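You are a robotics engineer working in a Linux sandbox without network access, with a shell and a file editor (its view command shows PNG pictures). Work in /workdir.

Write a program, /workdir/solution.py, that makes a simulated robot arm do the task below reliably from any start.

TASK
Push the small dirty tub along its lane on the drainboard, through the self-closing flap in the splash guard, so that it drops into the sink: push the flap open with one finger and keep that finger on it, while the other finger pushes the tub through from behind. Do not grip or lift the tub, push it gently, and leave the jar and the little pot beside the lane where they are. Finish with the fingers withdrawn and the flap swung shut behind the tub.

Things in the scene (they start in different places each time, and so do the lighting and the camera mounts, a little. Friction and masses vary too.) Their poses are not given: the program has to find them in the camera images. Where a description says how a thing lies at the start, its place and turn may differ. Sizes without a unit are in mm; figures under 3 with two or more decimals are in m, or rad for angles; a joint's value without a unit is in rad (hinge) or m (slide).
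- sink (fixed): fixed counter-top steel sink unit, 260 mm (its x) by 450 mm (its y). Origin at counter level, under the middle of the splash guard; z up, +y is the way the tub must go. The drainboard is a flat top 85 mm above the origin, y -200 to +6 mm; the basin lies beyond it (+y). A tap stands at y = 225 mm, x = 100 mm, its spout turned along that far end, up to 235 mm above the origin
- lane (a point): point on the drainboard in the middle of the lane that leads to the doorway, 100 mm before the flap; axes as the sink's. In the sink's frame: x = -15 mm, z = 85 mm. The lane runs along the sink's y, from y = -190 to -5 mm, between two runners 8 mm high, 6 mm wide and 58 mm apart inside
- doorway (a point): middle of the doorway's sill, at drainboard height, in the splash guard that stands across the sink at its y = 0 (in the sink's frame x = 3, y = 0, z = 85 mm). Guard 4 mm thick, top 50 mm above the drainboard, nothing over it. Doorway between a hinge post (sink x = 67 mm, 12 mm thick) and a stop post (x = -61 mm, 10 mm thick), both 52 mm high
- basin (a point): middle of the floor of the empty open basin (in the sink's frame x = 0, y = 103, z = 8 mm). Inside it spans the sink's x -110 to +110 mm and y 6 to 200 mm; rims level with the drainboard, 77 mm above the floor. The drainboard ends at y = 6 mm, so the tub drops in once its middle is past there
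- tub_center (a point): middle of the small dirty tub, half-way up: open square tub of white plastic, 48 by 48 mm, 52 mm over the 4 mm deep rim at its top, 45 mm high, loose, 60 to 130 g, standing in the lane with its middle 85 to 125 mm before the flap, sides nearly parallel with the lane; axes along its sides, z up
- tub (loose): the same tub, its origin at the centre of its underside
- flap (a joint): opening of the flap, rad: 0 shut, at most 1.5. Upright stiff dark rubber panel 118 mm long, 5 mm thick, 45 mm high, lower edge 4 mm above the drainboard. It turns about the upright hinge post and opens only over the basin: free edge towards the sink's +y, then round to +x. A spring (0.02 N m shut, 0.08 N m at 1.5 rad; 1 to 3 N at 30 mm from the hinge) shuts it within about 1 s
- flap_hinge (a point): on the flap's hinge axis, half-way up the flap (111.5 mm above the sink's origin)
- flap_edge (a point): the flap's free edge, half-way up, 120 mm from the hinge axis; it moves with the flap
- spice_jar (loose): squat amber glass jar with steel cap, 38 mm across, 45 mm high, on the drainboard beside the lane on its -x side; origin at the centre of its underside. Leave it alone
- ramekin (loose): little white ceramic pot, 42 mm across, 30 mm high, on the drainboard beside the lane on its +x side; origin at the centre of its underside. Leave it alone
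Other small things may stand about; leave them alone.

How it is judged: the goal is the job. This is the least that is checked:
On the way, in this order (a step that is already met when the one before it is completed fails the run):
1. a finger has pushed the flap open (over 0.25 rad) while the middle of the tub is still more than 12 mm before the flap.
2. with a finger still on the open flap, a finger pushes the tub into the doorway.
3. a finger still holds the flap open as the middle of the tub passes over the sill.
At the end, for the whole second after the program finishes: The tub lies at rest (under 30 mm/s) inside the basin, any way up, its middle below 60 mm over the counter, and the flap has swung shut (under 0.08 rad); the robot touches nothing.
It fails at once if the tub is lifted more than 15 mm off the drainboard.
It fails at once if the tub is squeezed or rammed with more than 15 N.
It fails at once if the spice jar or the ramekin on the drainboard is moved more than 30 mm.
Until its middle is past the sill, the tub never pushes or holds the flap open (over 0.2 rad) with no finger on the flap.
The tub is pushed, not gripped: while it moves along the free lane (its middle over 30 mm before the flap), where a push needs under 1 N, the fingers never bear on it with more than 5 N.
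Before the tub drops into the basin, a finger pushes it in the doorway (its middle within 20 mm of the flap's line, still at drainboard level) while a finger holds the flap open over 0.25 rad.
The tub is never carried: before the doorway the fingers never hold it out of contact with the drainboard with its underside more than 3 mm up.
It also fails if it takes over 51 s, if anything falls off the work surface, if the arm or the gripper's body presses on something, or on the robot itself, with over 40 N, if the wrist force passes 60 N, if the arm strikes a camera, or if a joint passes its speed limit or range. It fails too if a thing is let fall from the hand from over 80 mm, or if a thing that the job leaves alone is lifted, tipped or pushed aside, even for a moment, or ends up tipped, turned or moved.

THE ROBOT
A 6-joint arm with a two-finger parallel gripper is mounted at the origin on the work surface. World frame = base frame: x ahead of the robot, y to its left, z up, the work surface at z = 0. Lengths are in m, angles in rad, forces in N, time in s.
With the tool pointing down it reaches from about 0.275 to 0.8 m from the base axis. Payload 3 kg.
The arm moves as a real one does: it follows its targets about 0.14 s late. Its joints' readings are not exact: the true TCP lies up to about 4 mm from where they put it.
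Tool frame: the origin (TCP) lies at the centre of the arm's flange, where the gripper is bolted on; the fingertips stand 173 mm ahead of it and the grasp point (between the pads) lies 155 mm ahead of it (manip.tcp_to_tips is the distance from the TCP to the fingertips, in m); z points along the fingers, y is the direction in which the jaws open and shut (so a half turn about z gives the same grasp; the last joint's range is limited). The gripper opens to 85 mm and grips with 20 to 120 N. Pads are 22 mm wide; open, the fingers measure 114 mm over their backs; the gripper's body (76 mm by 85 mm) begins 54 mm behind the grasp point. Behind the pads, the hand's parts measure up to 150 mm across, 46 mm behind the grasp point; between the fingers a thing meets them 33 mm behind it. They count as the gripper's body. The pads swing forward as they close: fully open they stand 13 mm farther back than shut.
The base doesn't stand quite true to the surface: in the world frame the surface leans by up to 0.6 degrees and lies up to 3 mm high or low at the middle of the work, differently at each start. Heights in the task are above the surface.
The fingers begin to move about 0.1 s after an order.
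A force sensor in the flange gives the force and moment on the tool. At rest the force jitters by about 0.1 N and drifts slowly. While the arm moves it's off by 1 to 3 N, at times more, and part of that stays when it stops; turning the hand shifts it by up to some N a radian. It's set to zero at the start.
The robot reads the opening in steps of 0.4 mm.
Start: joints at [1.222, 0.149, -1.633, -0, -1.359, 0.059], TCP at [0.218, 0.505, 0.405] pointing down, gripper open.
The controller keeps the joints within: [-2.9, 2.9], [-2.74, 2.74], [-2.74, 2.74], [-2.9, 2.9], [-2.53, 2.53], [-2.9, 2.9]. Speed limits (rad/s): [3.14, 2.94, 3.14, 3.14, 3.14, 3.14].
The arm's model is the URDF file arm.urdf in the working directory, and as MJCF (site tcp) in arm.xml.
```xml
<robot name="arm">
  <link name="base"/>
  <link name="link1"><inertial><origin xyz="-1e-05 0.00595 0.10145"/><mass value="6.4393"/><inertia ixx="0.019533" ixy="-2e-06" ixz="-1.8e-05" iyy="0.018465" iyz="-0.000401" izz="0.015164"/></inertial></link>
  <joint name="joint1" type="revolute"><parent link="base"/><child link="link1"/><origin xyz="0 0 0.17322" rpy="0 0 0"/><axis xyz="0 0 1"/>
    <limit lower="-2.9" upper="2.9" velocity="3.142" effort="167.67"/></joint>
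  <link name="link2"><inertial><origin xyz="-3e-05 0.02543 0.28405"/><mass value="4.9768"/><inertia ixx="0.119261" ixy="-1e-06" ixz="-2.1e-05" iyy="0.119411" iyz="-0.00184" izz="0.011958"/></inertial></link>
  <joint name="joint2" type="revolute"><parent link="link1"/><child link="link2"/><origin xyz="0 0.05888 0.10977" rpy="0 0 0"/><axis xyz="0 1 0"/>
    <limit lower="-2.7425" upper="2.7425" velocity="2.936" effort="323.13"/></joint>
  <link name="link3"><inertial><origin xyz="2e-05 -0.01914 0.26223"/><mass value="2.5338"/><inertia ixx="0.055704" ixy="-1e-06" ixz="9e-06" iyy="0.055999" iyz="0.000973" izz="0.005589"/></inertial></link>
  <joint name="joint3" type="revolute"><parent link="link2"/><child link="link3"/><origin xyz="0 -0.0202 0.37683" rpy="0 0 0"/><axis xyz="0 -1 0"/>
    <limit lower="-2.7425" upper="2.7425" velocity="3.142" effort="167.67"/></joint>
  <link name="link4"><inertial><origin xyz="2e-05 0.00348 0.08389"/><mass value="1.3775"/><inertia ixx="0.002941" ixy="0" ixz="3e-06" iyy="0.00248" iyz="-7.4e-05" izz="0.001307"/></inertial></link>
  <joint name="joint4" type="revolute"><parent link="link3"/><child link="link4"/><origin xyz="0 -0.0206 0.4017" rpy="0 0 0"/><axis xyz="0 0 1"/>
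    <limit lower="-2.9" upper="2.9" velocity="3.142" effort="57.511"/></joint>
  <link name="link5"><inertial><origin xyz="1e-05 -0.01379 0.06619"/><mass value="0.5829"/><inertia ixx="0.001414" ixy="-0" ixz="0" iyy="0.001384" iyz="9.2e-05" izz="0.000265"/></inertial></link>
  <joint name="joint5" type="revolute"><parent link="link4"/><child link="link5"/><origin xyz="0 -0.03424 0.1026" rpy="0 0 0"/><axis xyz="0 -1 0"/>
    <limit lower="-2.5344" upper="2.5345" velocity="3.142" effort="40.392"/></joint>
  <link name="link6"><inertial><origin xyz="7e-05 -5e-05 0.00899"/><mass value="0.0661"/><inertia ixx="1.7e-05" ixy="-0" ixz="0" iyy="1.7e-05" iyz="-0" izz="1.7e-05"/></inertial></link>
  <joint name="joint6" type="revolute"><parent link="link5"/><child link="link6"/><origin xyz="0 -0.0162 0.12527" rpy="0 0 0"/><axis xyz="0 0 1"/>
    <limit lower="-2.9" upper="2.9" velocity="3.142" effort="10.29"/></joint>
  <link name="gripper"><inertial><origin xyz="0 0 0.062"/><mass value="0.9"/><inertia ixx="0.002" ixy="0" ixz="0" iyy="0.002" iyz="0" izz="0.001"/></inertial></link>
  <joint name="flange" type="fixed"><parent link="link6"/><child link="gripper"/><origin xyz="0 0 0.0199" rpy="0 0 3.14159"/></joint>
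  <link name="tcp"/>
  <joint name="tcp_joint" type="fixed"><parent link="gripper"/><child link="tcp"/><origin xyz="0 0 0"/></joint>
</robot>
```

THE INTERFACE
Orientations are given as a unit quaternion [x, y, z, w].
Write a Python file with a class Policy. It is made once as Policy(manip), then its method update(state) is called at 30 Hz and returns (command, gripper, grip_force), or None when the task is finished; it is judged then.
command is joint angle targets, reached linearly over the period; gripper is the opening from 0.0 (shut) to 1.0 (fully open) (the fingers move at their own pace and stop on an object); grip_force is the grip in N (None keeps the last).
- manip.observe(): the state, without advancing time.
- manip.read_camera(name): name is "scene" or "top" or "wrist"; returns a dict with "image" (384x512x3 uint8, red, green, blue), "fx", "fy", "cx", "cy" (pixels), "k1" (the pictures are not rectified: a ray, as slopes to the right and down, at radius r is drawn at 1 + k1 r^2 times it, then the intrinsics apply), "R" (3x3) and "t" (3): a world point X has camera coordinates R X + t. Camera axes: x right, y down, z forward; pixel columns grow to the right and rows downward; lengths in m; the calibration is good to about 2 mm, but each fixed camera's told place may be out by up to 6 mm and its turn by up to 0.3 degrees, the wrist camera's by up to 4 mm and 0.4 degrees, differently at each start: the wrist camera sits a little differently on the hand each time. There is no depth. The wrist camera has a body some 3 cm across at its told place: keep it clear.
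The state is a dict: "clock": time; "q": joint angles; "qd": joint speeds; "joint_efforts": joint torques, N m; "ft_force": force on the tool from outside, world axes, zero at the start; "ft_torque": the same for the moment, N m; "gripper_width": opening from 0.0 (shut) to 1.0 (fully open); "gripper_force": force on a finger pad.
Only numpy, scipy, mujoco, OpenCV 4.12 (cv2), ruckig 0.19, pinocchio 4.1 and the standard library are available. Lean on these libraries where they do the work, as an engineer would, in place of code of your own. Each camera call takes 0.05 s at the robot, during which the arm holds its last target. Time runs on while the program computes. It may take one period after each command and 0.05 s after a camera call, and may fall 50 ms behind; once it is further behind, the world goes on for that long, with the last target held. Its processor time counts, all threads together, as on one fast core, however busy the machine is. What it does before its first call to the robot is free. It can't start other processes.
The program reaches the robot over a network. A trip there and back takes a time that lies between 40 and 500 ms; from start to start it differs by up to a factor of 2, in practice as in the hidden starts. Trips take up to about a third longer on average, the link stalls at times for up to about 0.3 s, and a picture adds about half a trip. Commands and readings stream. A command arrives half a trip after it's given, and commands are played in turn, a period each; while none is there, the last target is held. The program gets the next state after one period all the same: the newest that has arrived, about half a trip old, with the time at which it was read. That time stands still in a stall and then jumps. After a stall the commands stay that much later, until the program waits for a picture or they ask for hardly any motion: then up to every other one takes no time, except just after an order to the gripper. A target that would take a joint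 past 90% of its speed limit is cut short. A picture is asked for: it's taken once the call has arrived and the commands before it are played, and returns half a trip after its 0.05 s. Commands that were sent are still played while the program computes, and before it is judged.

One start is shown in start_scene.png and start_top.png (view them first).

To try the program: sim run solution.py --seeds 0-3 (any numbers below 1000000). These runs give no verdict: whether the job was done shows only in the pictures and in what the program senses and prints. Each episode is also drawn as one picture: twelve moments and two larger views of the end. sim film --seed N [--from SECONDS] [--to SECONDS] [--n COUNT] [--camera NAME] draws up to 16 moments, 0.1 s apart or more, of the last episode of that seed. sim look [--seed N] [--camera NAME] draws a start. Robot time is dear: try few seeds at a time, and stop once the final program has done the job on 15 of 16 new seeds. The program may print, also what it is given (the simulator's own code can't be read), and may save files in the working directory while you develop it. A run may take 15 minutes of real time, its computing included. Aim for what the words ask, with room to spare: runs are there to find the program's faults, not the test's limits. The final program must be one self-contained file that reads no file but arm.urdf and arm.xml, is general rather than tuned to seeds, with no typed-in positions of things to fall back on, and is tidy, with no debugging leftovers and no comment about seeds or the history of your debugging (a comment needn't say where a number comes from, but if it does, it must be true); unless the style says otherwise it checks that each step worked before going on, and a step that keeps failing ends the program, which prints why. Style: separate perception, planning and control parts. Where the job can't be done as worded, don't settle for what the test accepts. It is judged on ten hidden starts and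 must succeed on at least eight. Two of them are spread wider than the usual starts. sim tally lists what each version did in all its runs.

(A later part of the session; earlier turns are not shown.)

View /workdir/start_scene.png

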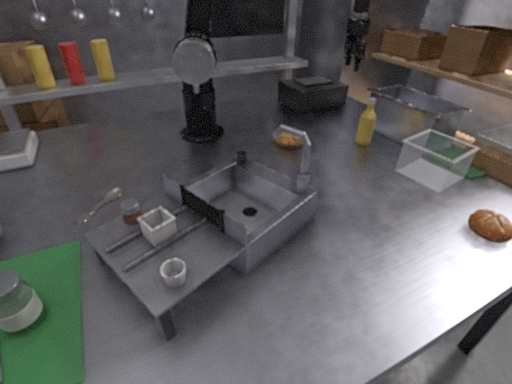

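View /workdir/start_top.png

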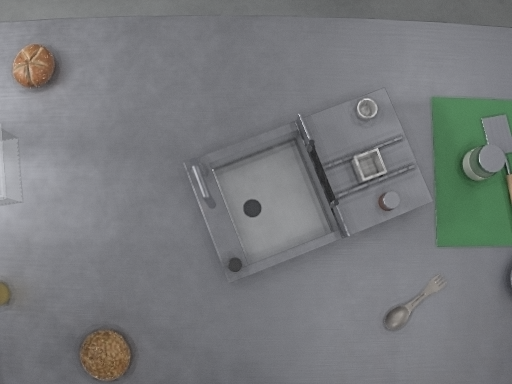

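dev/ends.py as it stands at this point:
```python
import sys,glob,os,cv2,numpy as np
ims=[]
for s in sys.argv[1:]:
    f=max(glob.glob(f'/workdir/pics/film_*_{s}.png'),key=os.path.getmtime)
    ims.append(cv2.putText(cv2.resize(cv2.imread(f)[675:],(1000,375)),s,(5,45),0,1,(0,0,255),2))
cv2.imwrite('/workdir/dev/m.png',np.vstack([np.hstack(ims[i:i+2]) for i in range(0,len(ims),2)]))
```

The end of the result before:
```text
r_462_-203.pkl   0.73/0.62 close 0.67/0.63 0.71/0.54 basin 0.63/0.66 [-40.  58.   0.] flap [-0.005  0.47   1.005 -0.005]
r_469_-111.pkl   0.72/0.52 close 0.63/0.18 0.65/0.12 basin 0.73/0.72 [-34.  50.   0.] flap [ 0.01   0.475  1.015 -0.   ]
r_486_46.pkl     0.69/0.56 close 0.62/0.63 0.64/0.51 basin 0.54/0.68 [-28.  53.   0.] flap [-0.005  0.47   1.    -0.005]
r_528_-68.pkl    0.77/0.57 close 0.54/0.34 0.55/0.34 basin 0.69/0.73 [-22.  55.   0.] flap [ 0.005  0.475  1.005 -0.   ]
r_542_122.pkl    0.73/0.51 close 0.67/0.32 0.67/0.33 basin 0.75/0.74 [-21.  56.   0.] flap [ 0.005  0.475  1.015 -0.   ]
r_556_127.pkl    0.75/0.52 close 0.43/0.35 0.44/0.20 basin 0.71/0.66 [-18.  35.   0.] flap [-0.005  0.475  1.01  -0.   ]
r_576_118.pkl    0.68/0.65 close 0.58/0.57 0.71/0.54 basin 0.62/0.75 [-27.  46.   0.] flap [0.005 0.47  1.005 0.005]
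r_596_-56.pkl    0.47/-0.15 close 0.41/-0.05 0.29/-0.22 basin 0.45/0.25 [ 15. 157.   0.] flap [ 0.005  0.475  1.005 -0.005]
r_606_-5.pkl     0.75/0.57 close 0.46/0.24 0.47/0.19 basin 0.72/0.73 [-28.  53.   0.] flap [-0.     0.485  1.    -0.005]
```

```bash
cd /workdir; md5sum solution.py; sim run solution.py --seeds 3000-3007 | grep -v drawn; python3 dev/ends.py $(seq 3000 3007)
```

View /workdir/dev/m.png

```text
20dccfcbcf7d6f3bbf11d91724501fc5  solution.py
seed 3000: ran (25.31 s, 2.52 s of it while the program computed)
  peaks (forces smoothed over 0.04 s; joint_speed as a share of its limit): {'wrist_N': 1.15, 'joint_speed': 0.32}
  printed:
    Done: the tub is in the basin and the flap is shut.
seed 3001: ran (25.36 s, 2.49 s of it while the program computed)
  peaks (forces smoothed over 0.04 s; joint_speed as a share of its limit): {'wrist_N': 1.24, 'joint_speed': 0.32}
  printed:
    Done: the tub is in the basin and the flap is shut.
seed 3002: ran (23.75 s, 2.52 s of it while the program computed)
  peaks (forces smoothed over 0.04 s; joint_speed as a share of its limit): {'wrist_N': 1.06, 'joint_speed': 0.32}
  printed:
    Done: the tub is in the basin and the flap is shut.
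seed 3003: ran (11.9 s, 3.42 s of it while the program computed)
  peaks (forces smoothed over 0.04 s; joint_speed as a share of its limit): {'wrist_N': 1.09, 'joint_speed': 0.32}
  printed:
    Trying again: no tub stands in the lane.
    Trying again: no tub stands in the lane.
    Stopped: no tub stands in the lane.
seed 3004: ran (25.32 s, 2.47 s of it while the program computed)
  peaks (forces smoothed over 0.04 s; joint_speed as a share of its limit): {'wrist_N': 1.07, 'joint_speed': 0.31}
  printed:
    Done: the tub is in the basin and the flap is shut.
seed 3005: ran (25.88 s, 2.58 s of it while the program computed)
  peaks (forces smoothed over 0.04 s; joint_speed as a share of its limit): {'wrist_N': 1.24, 'joint_speed': 0.31}
  printed:
    Done: the tub is in the basin and the flap is shut.
seed 3006: ran (24.89 s, 2.48 s of it while the program computed)
  peaks (forces smoothed over 0.04 s; joint_speed as a share of its limit): {'wrist_N': 1.06, 'joint_speed': 0.32}
  printed:
    Done: the tub is in the basin and the flap is shut.
seed 3007: ran (25.33 s, 2.48 s of it while the program computed)
  peaks (forces smoothed over 0.04 s; joint_speed as a share of its limit): {'wrist_N': 1.17, 'joint_speed': 0.32}
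  printed:
    Done: the tub is in the basin and the flap is shut.
8 run
```

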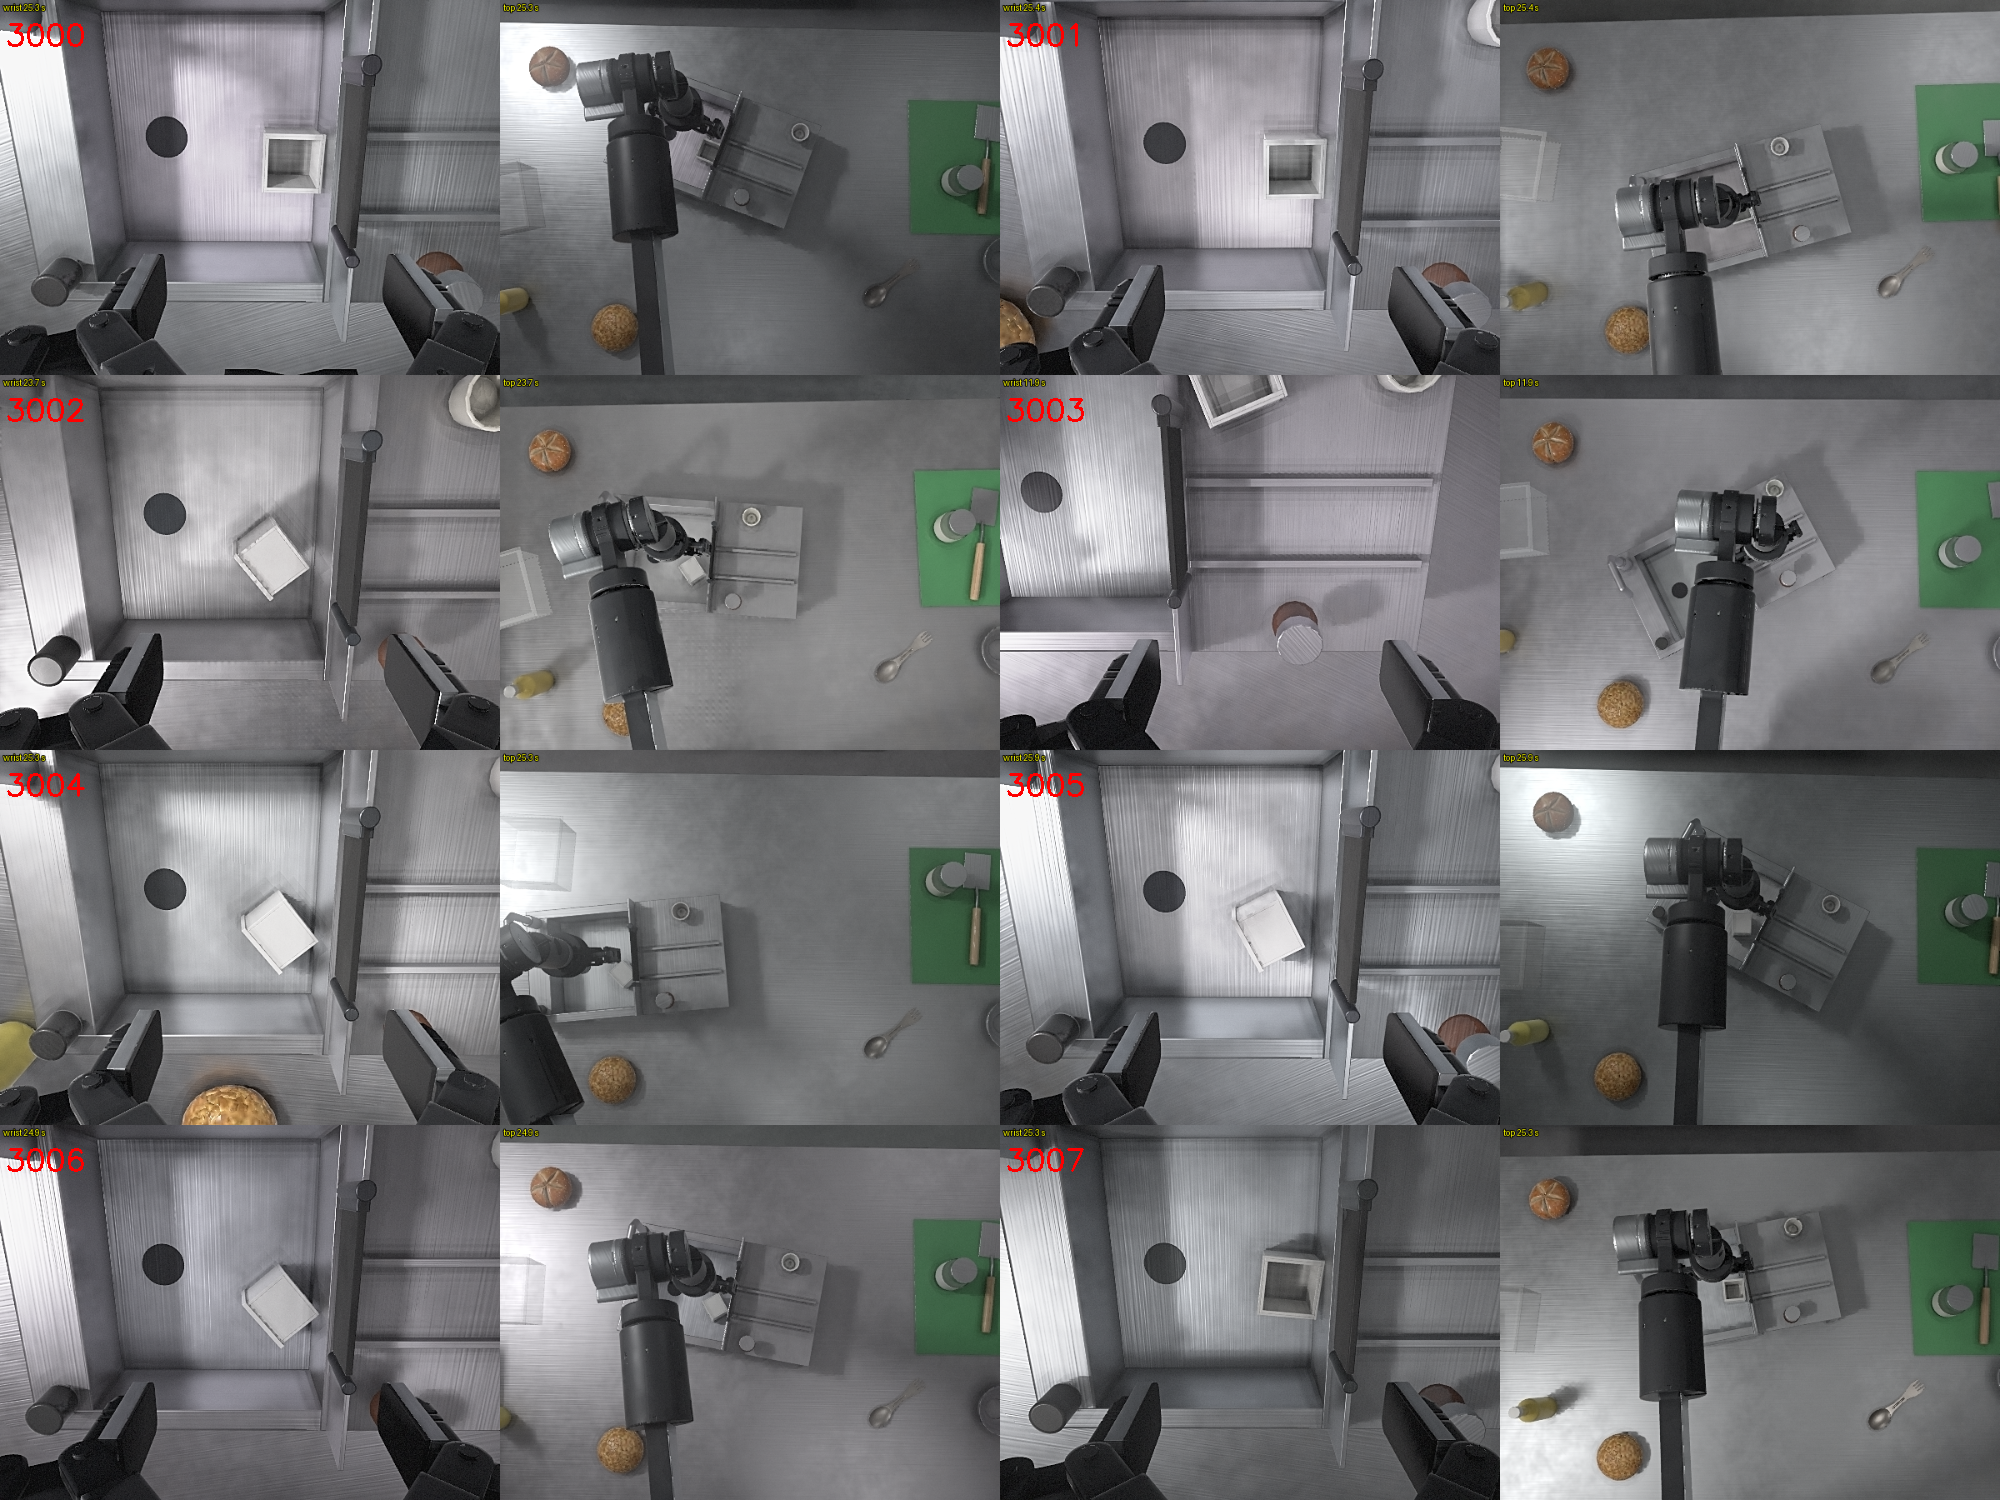

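```bash
cd /workdir; p=$(sim film --seed 3001 --from 15.8 --to 17.3 --n 16 --camera wrist | awk '{print $2}'); cp $p dev/part.png; sim run solution.py --seeds 3008-3015 | grep -v drawn; python3 dev/ends.py $(seq 3008 3015); sim tally; md5sum solution.py
```

View /workdir/dev/m.png

View /workdir/dev/part.png

```text
seed 3008: ran (24.59 s, 2.52 s of it while the program computed)
  peaks (forces smoothed over 0.04 s; joint_speed as a share of its limit): {'wrist_N': 1.1, 'joint_speed': 0.32}
  printed:
    Done: the tub is in the basin and the flap is shut.
seed 3009: ran (24.42 s, 2.54 s of it while the program computed)
  peaks (forces smoothed over 0.04 s; joint_speed as a share of its limit): {'wrist_N': 1.07, 'joint_speed': 0.31}
  printed:
    Done: the tub is in the basin and the flap is shut.
seed 3010: ran (25.55 s, 2.57 s of it while the program computed)
  peaks (forces smoothed over 0.04 s; joint_speed as a share of its limit): {'wrist_N': 1.09, 'joint_speed': 0.32}
  printed:
    Done: the tub is in the basin and the flap is shut.
seed 3011: ran (25.66 s, 2.5 s of it while the program computed)
  peaks (forces smoothed over 0.04 s; joint_speed as a share of its limit): {'wrist_N': 1.11, 'joint_speed': 0.32}
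  printed:
    Done: the tub is in the basin and the flap is shut.
seed 3012: ran (24.86 s, 2.4 s of it while the program computed)
  peaks (forces smoothed over 0.04 s; joint_speed as a share of its limit): {'wrist_N': 1.16, 'joint_speed': 0.32}
  printed:
    Done: the tub is in the basin and the flap is shut.
seed 3013: ran (25.61 s, 2.39 s of it while the program computed)
  peaks (forces smoothed over 0.04 s; joint_speed as a share of its limit): {'wrist_N': 1.06, 'joint_speed': 0.32}
  printed:
    Done: the tub is in the basin and the flap is shut.
seed 3014: ran (24.82 s, 2.5 s of it while the program computed)
  peaks (forces smoothed over 0.04 s; joint_speed as a share of its limit): {'wrist_N': 1.28, 'joint_speed': 0.32}
  printed:
    Done: the tub is in the basin and the flap is shut.
seed 3015: ran (24.31 s, 2.54 s of it while the program computed)
  peaks (forces smoothed over 0.04 s; joint_speed as a share of its limit): {'wrist_N': 1.08, 'joint_speed': 0.32}
  printed:
    Done: the tub is in the basin and the flap is shut.
8 run
version 1, dev/cap0.py: 1 runs, on seeds 8; peak wrist force 0 N, highest fall 0 mm, largest shift of a thing to be left alone 0 mm
version 2, dev/cap1.py: 3 runs, on seeds 5,28,50; peak wrist force 1 N, highest fall 0 mm, largest shift of a thing to be left alone 0 mm
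version 3, dev/logged.py: 2 runs, on seeds 0,5; peak wrist force 1 N, highest fall 31 mm, largest shift of a thing to be left alone 0 mm
version 4, dev/logged.py: 5 runs, on seeds 22,26,28,41,50; peak wrist force 1 N, highest fall 29 mm, largest shift of a thing to be left alone 0 mm
version 5, solution.py: 4 runs, on seeds 1000-1003; peak wrist force 1 N, highest fall 31 mm, largest shift of a thing to be left alone 0 mm
version 6, solution.py: 8 runs, on seeds 2000-2007; peak wrist force 3 N, highest fall 29 mm, largest shift of a thing to be left alone 0 mm
version 7, dev/logged.py: 2 runs, on seeds 2002-2003; peak wrist force 0 N, highest fall 0 mm, largest shift of a thing to be left alone 0 mm
version 8, dev/logged.py: 2 runs, on seeds 2002-2003; peak wrist force 3 N, highest fall 29 mm, largest shift of a thing to be left alone 0 mm
version 9, solution.py as it stands: 16 runs, on seeds 3000-3015; peak wrist force 1 N, highest fall 32 mm, largest shift of a thing to be left alone 0 mm
20dccfcbcf7d6f3bbf11d91724501fc5  solution.py
```

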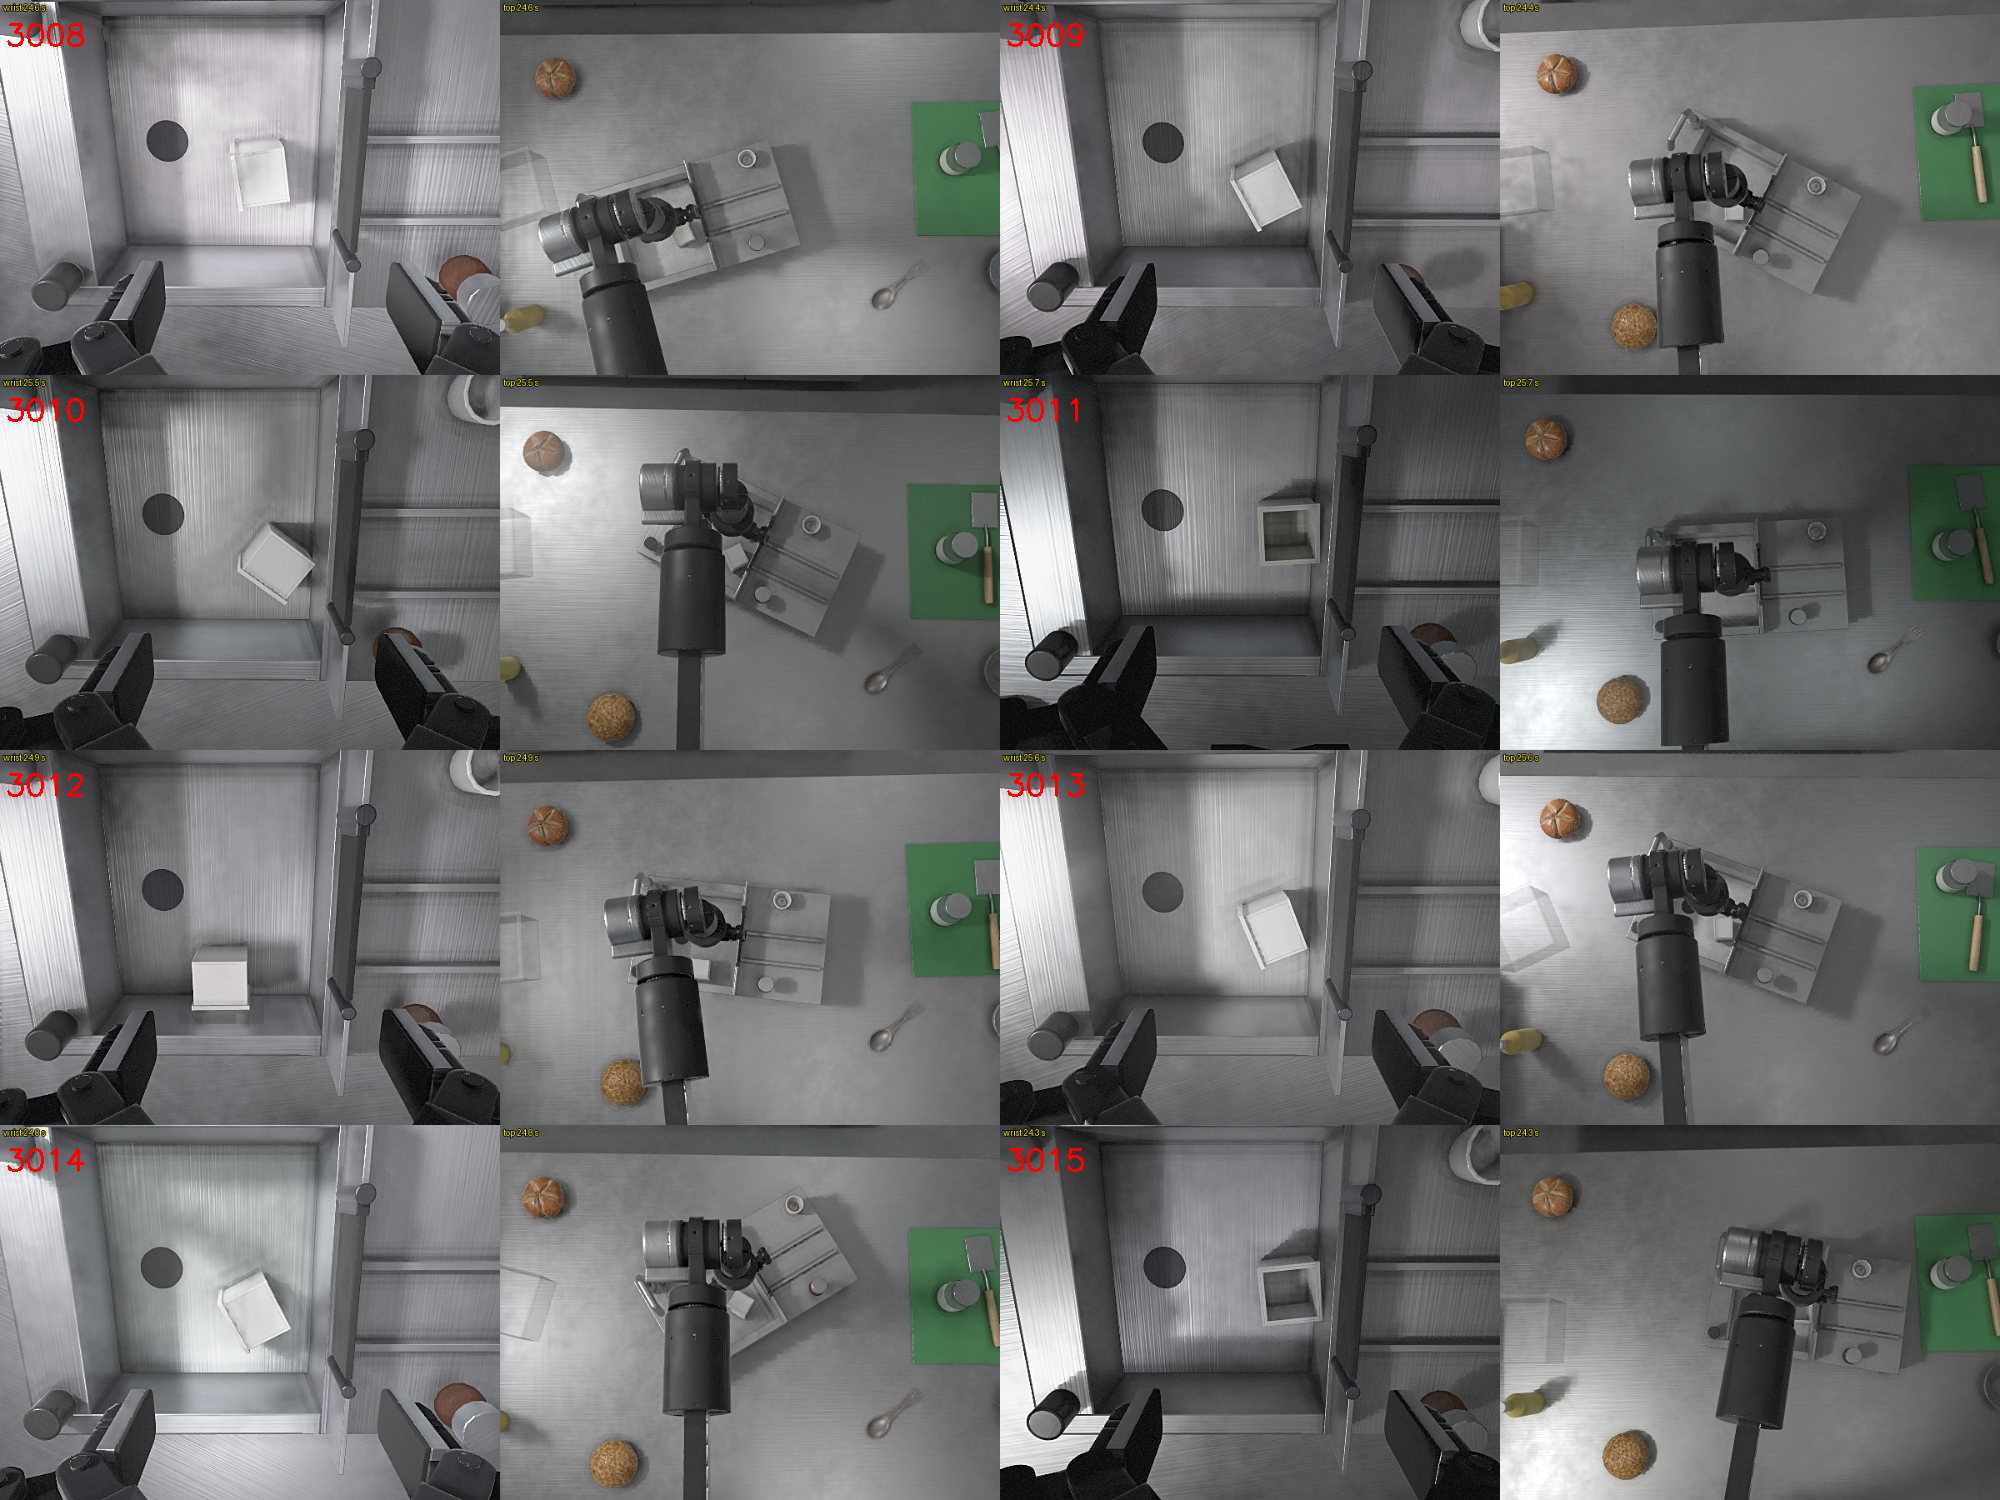

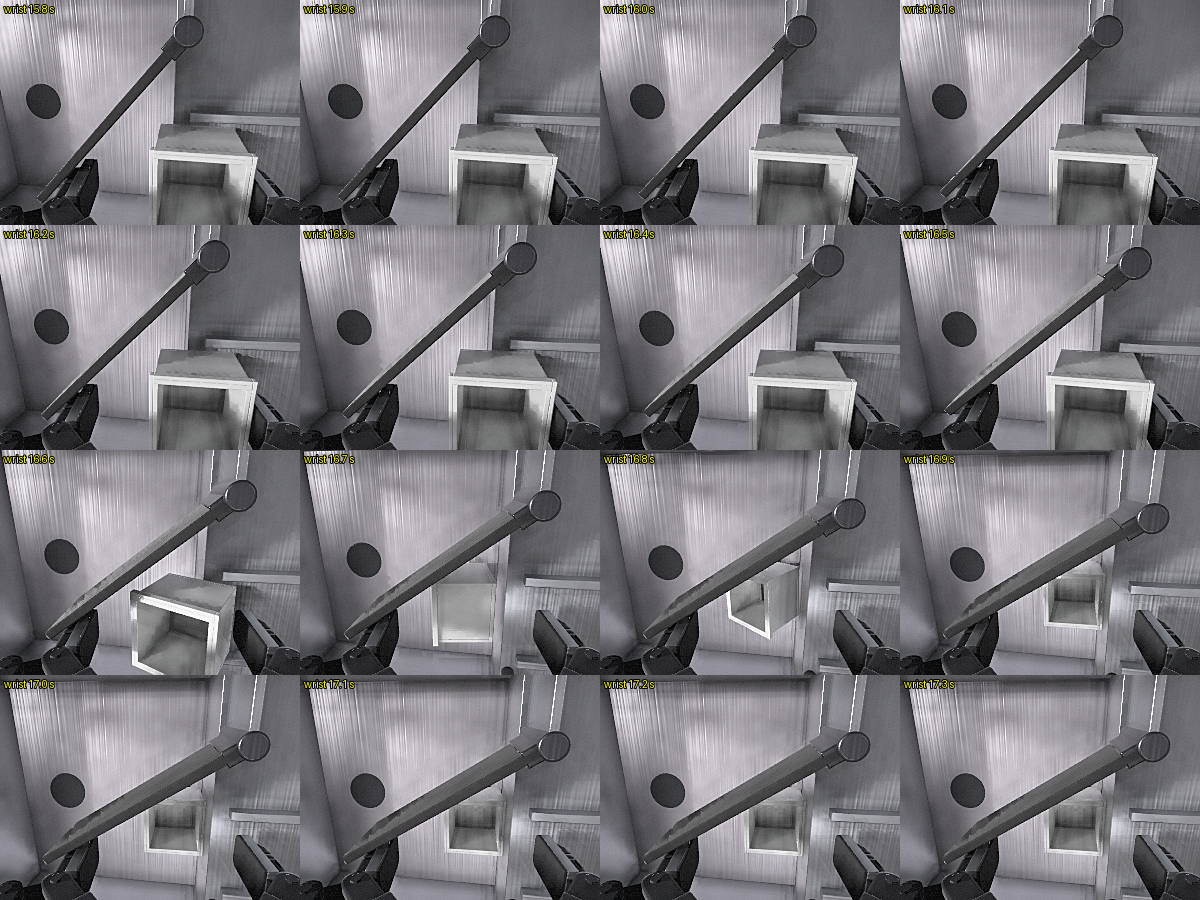

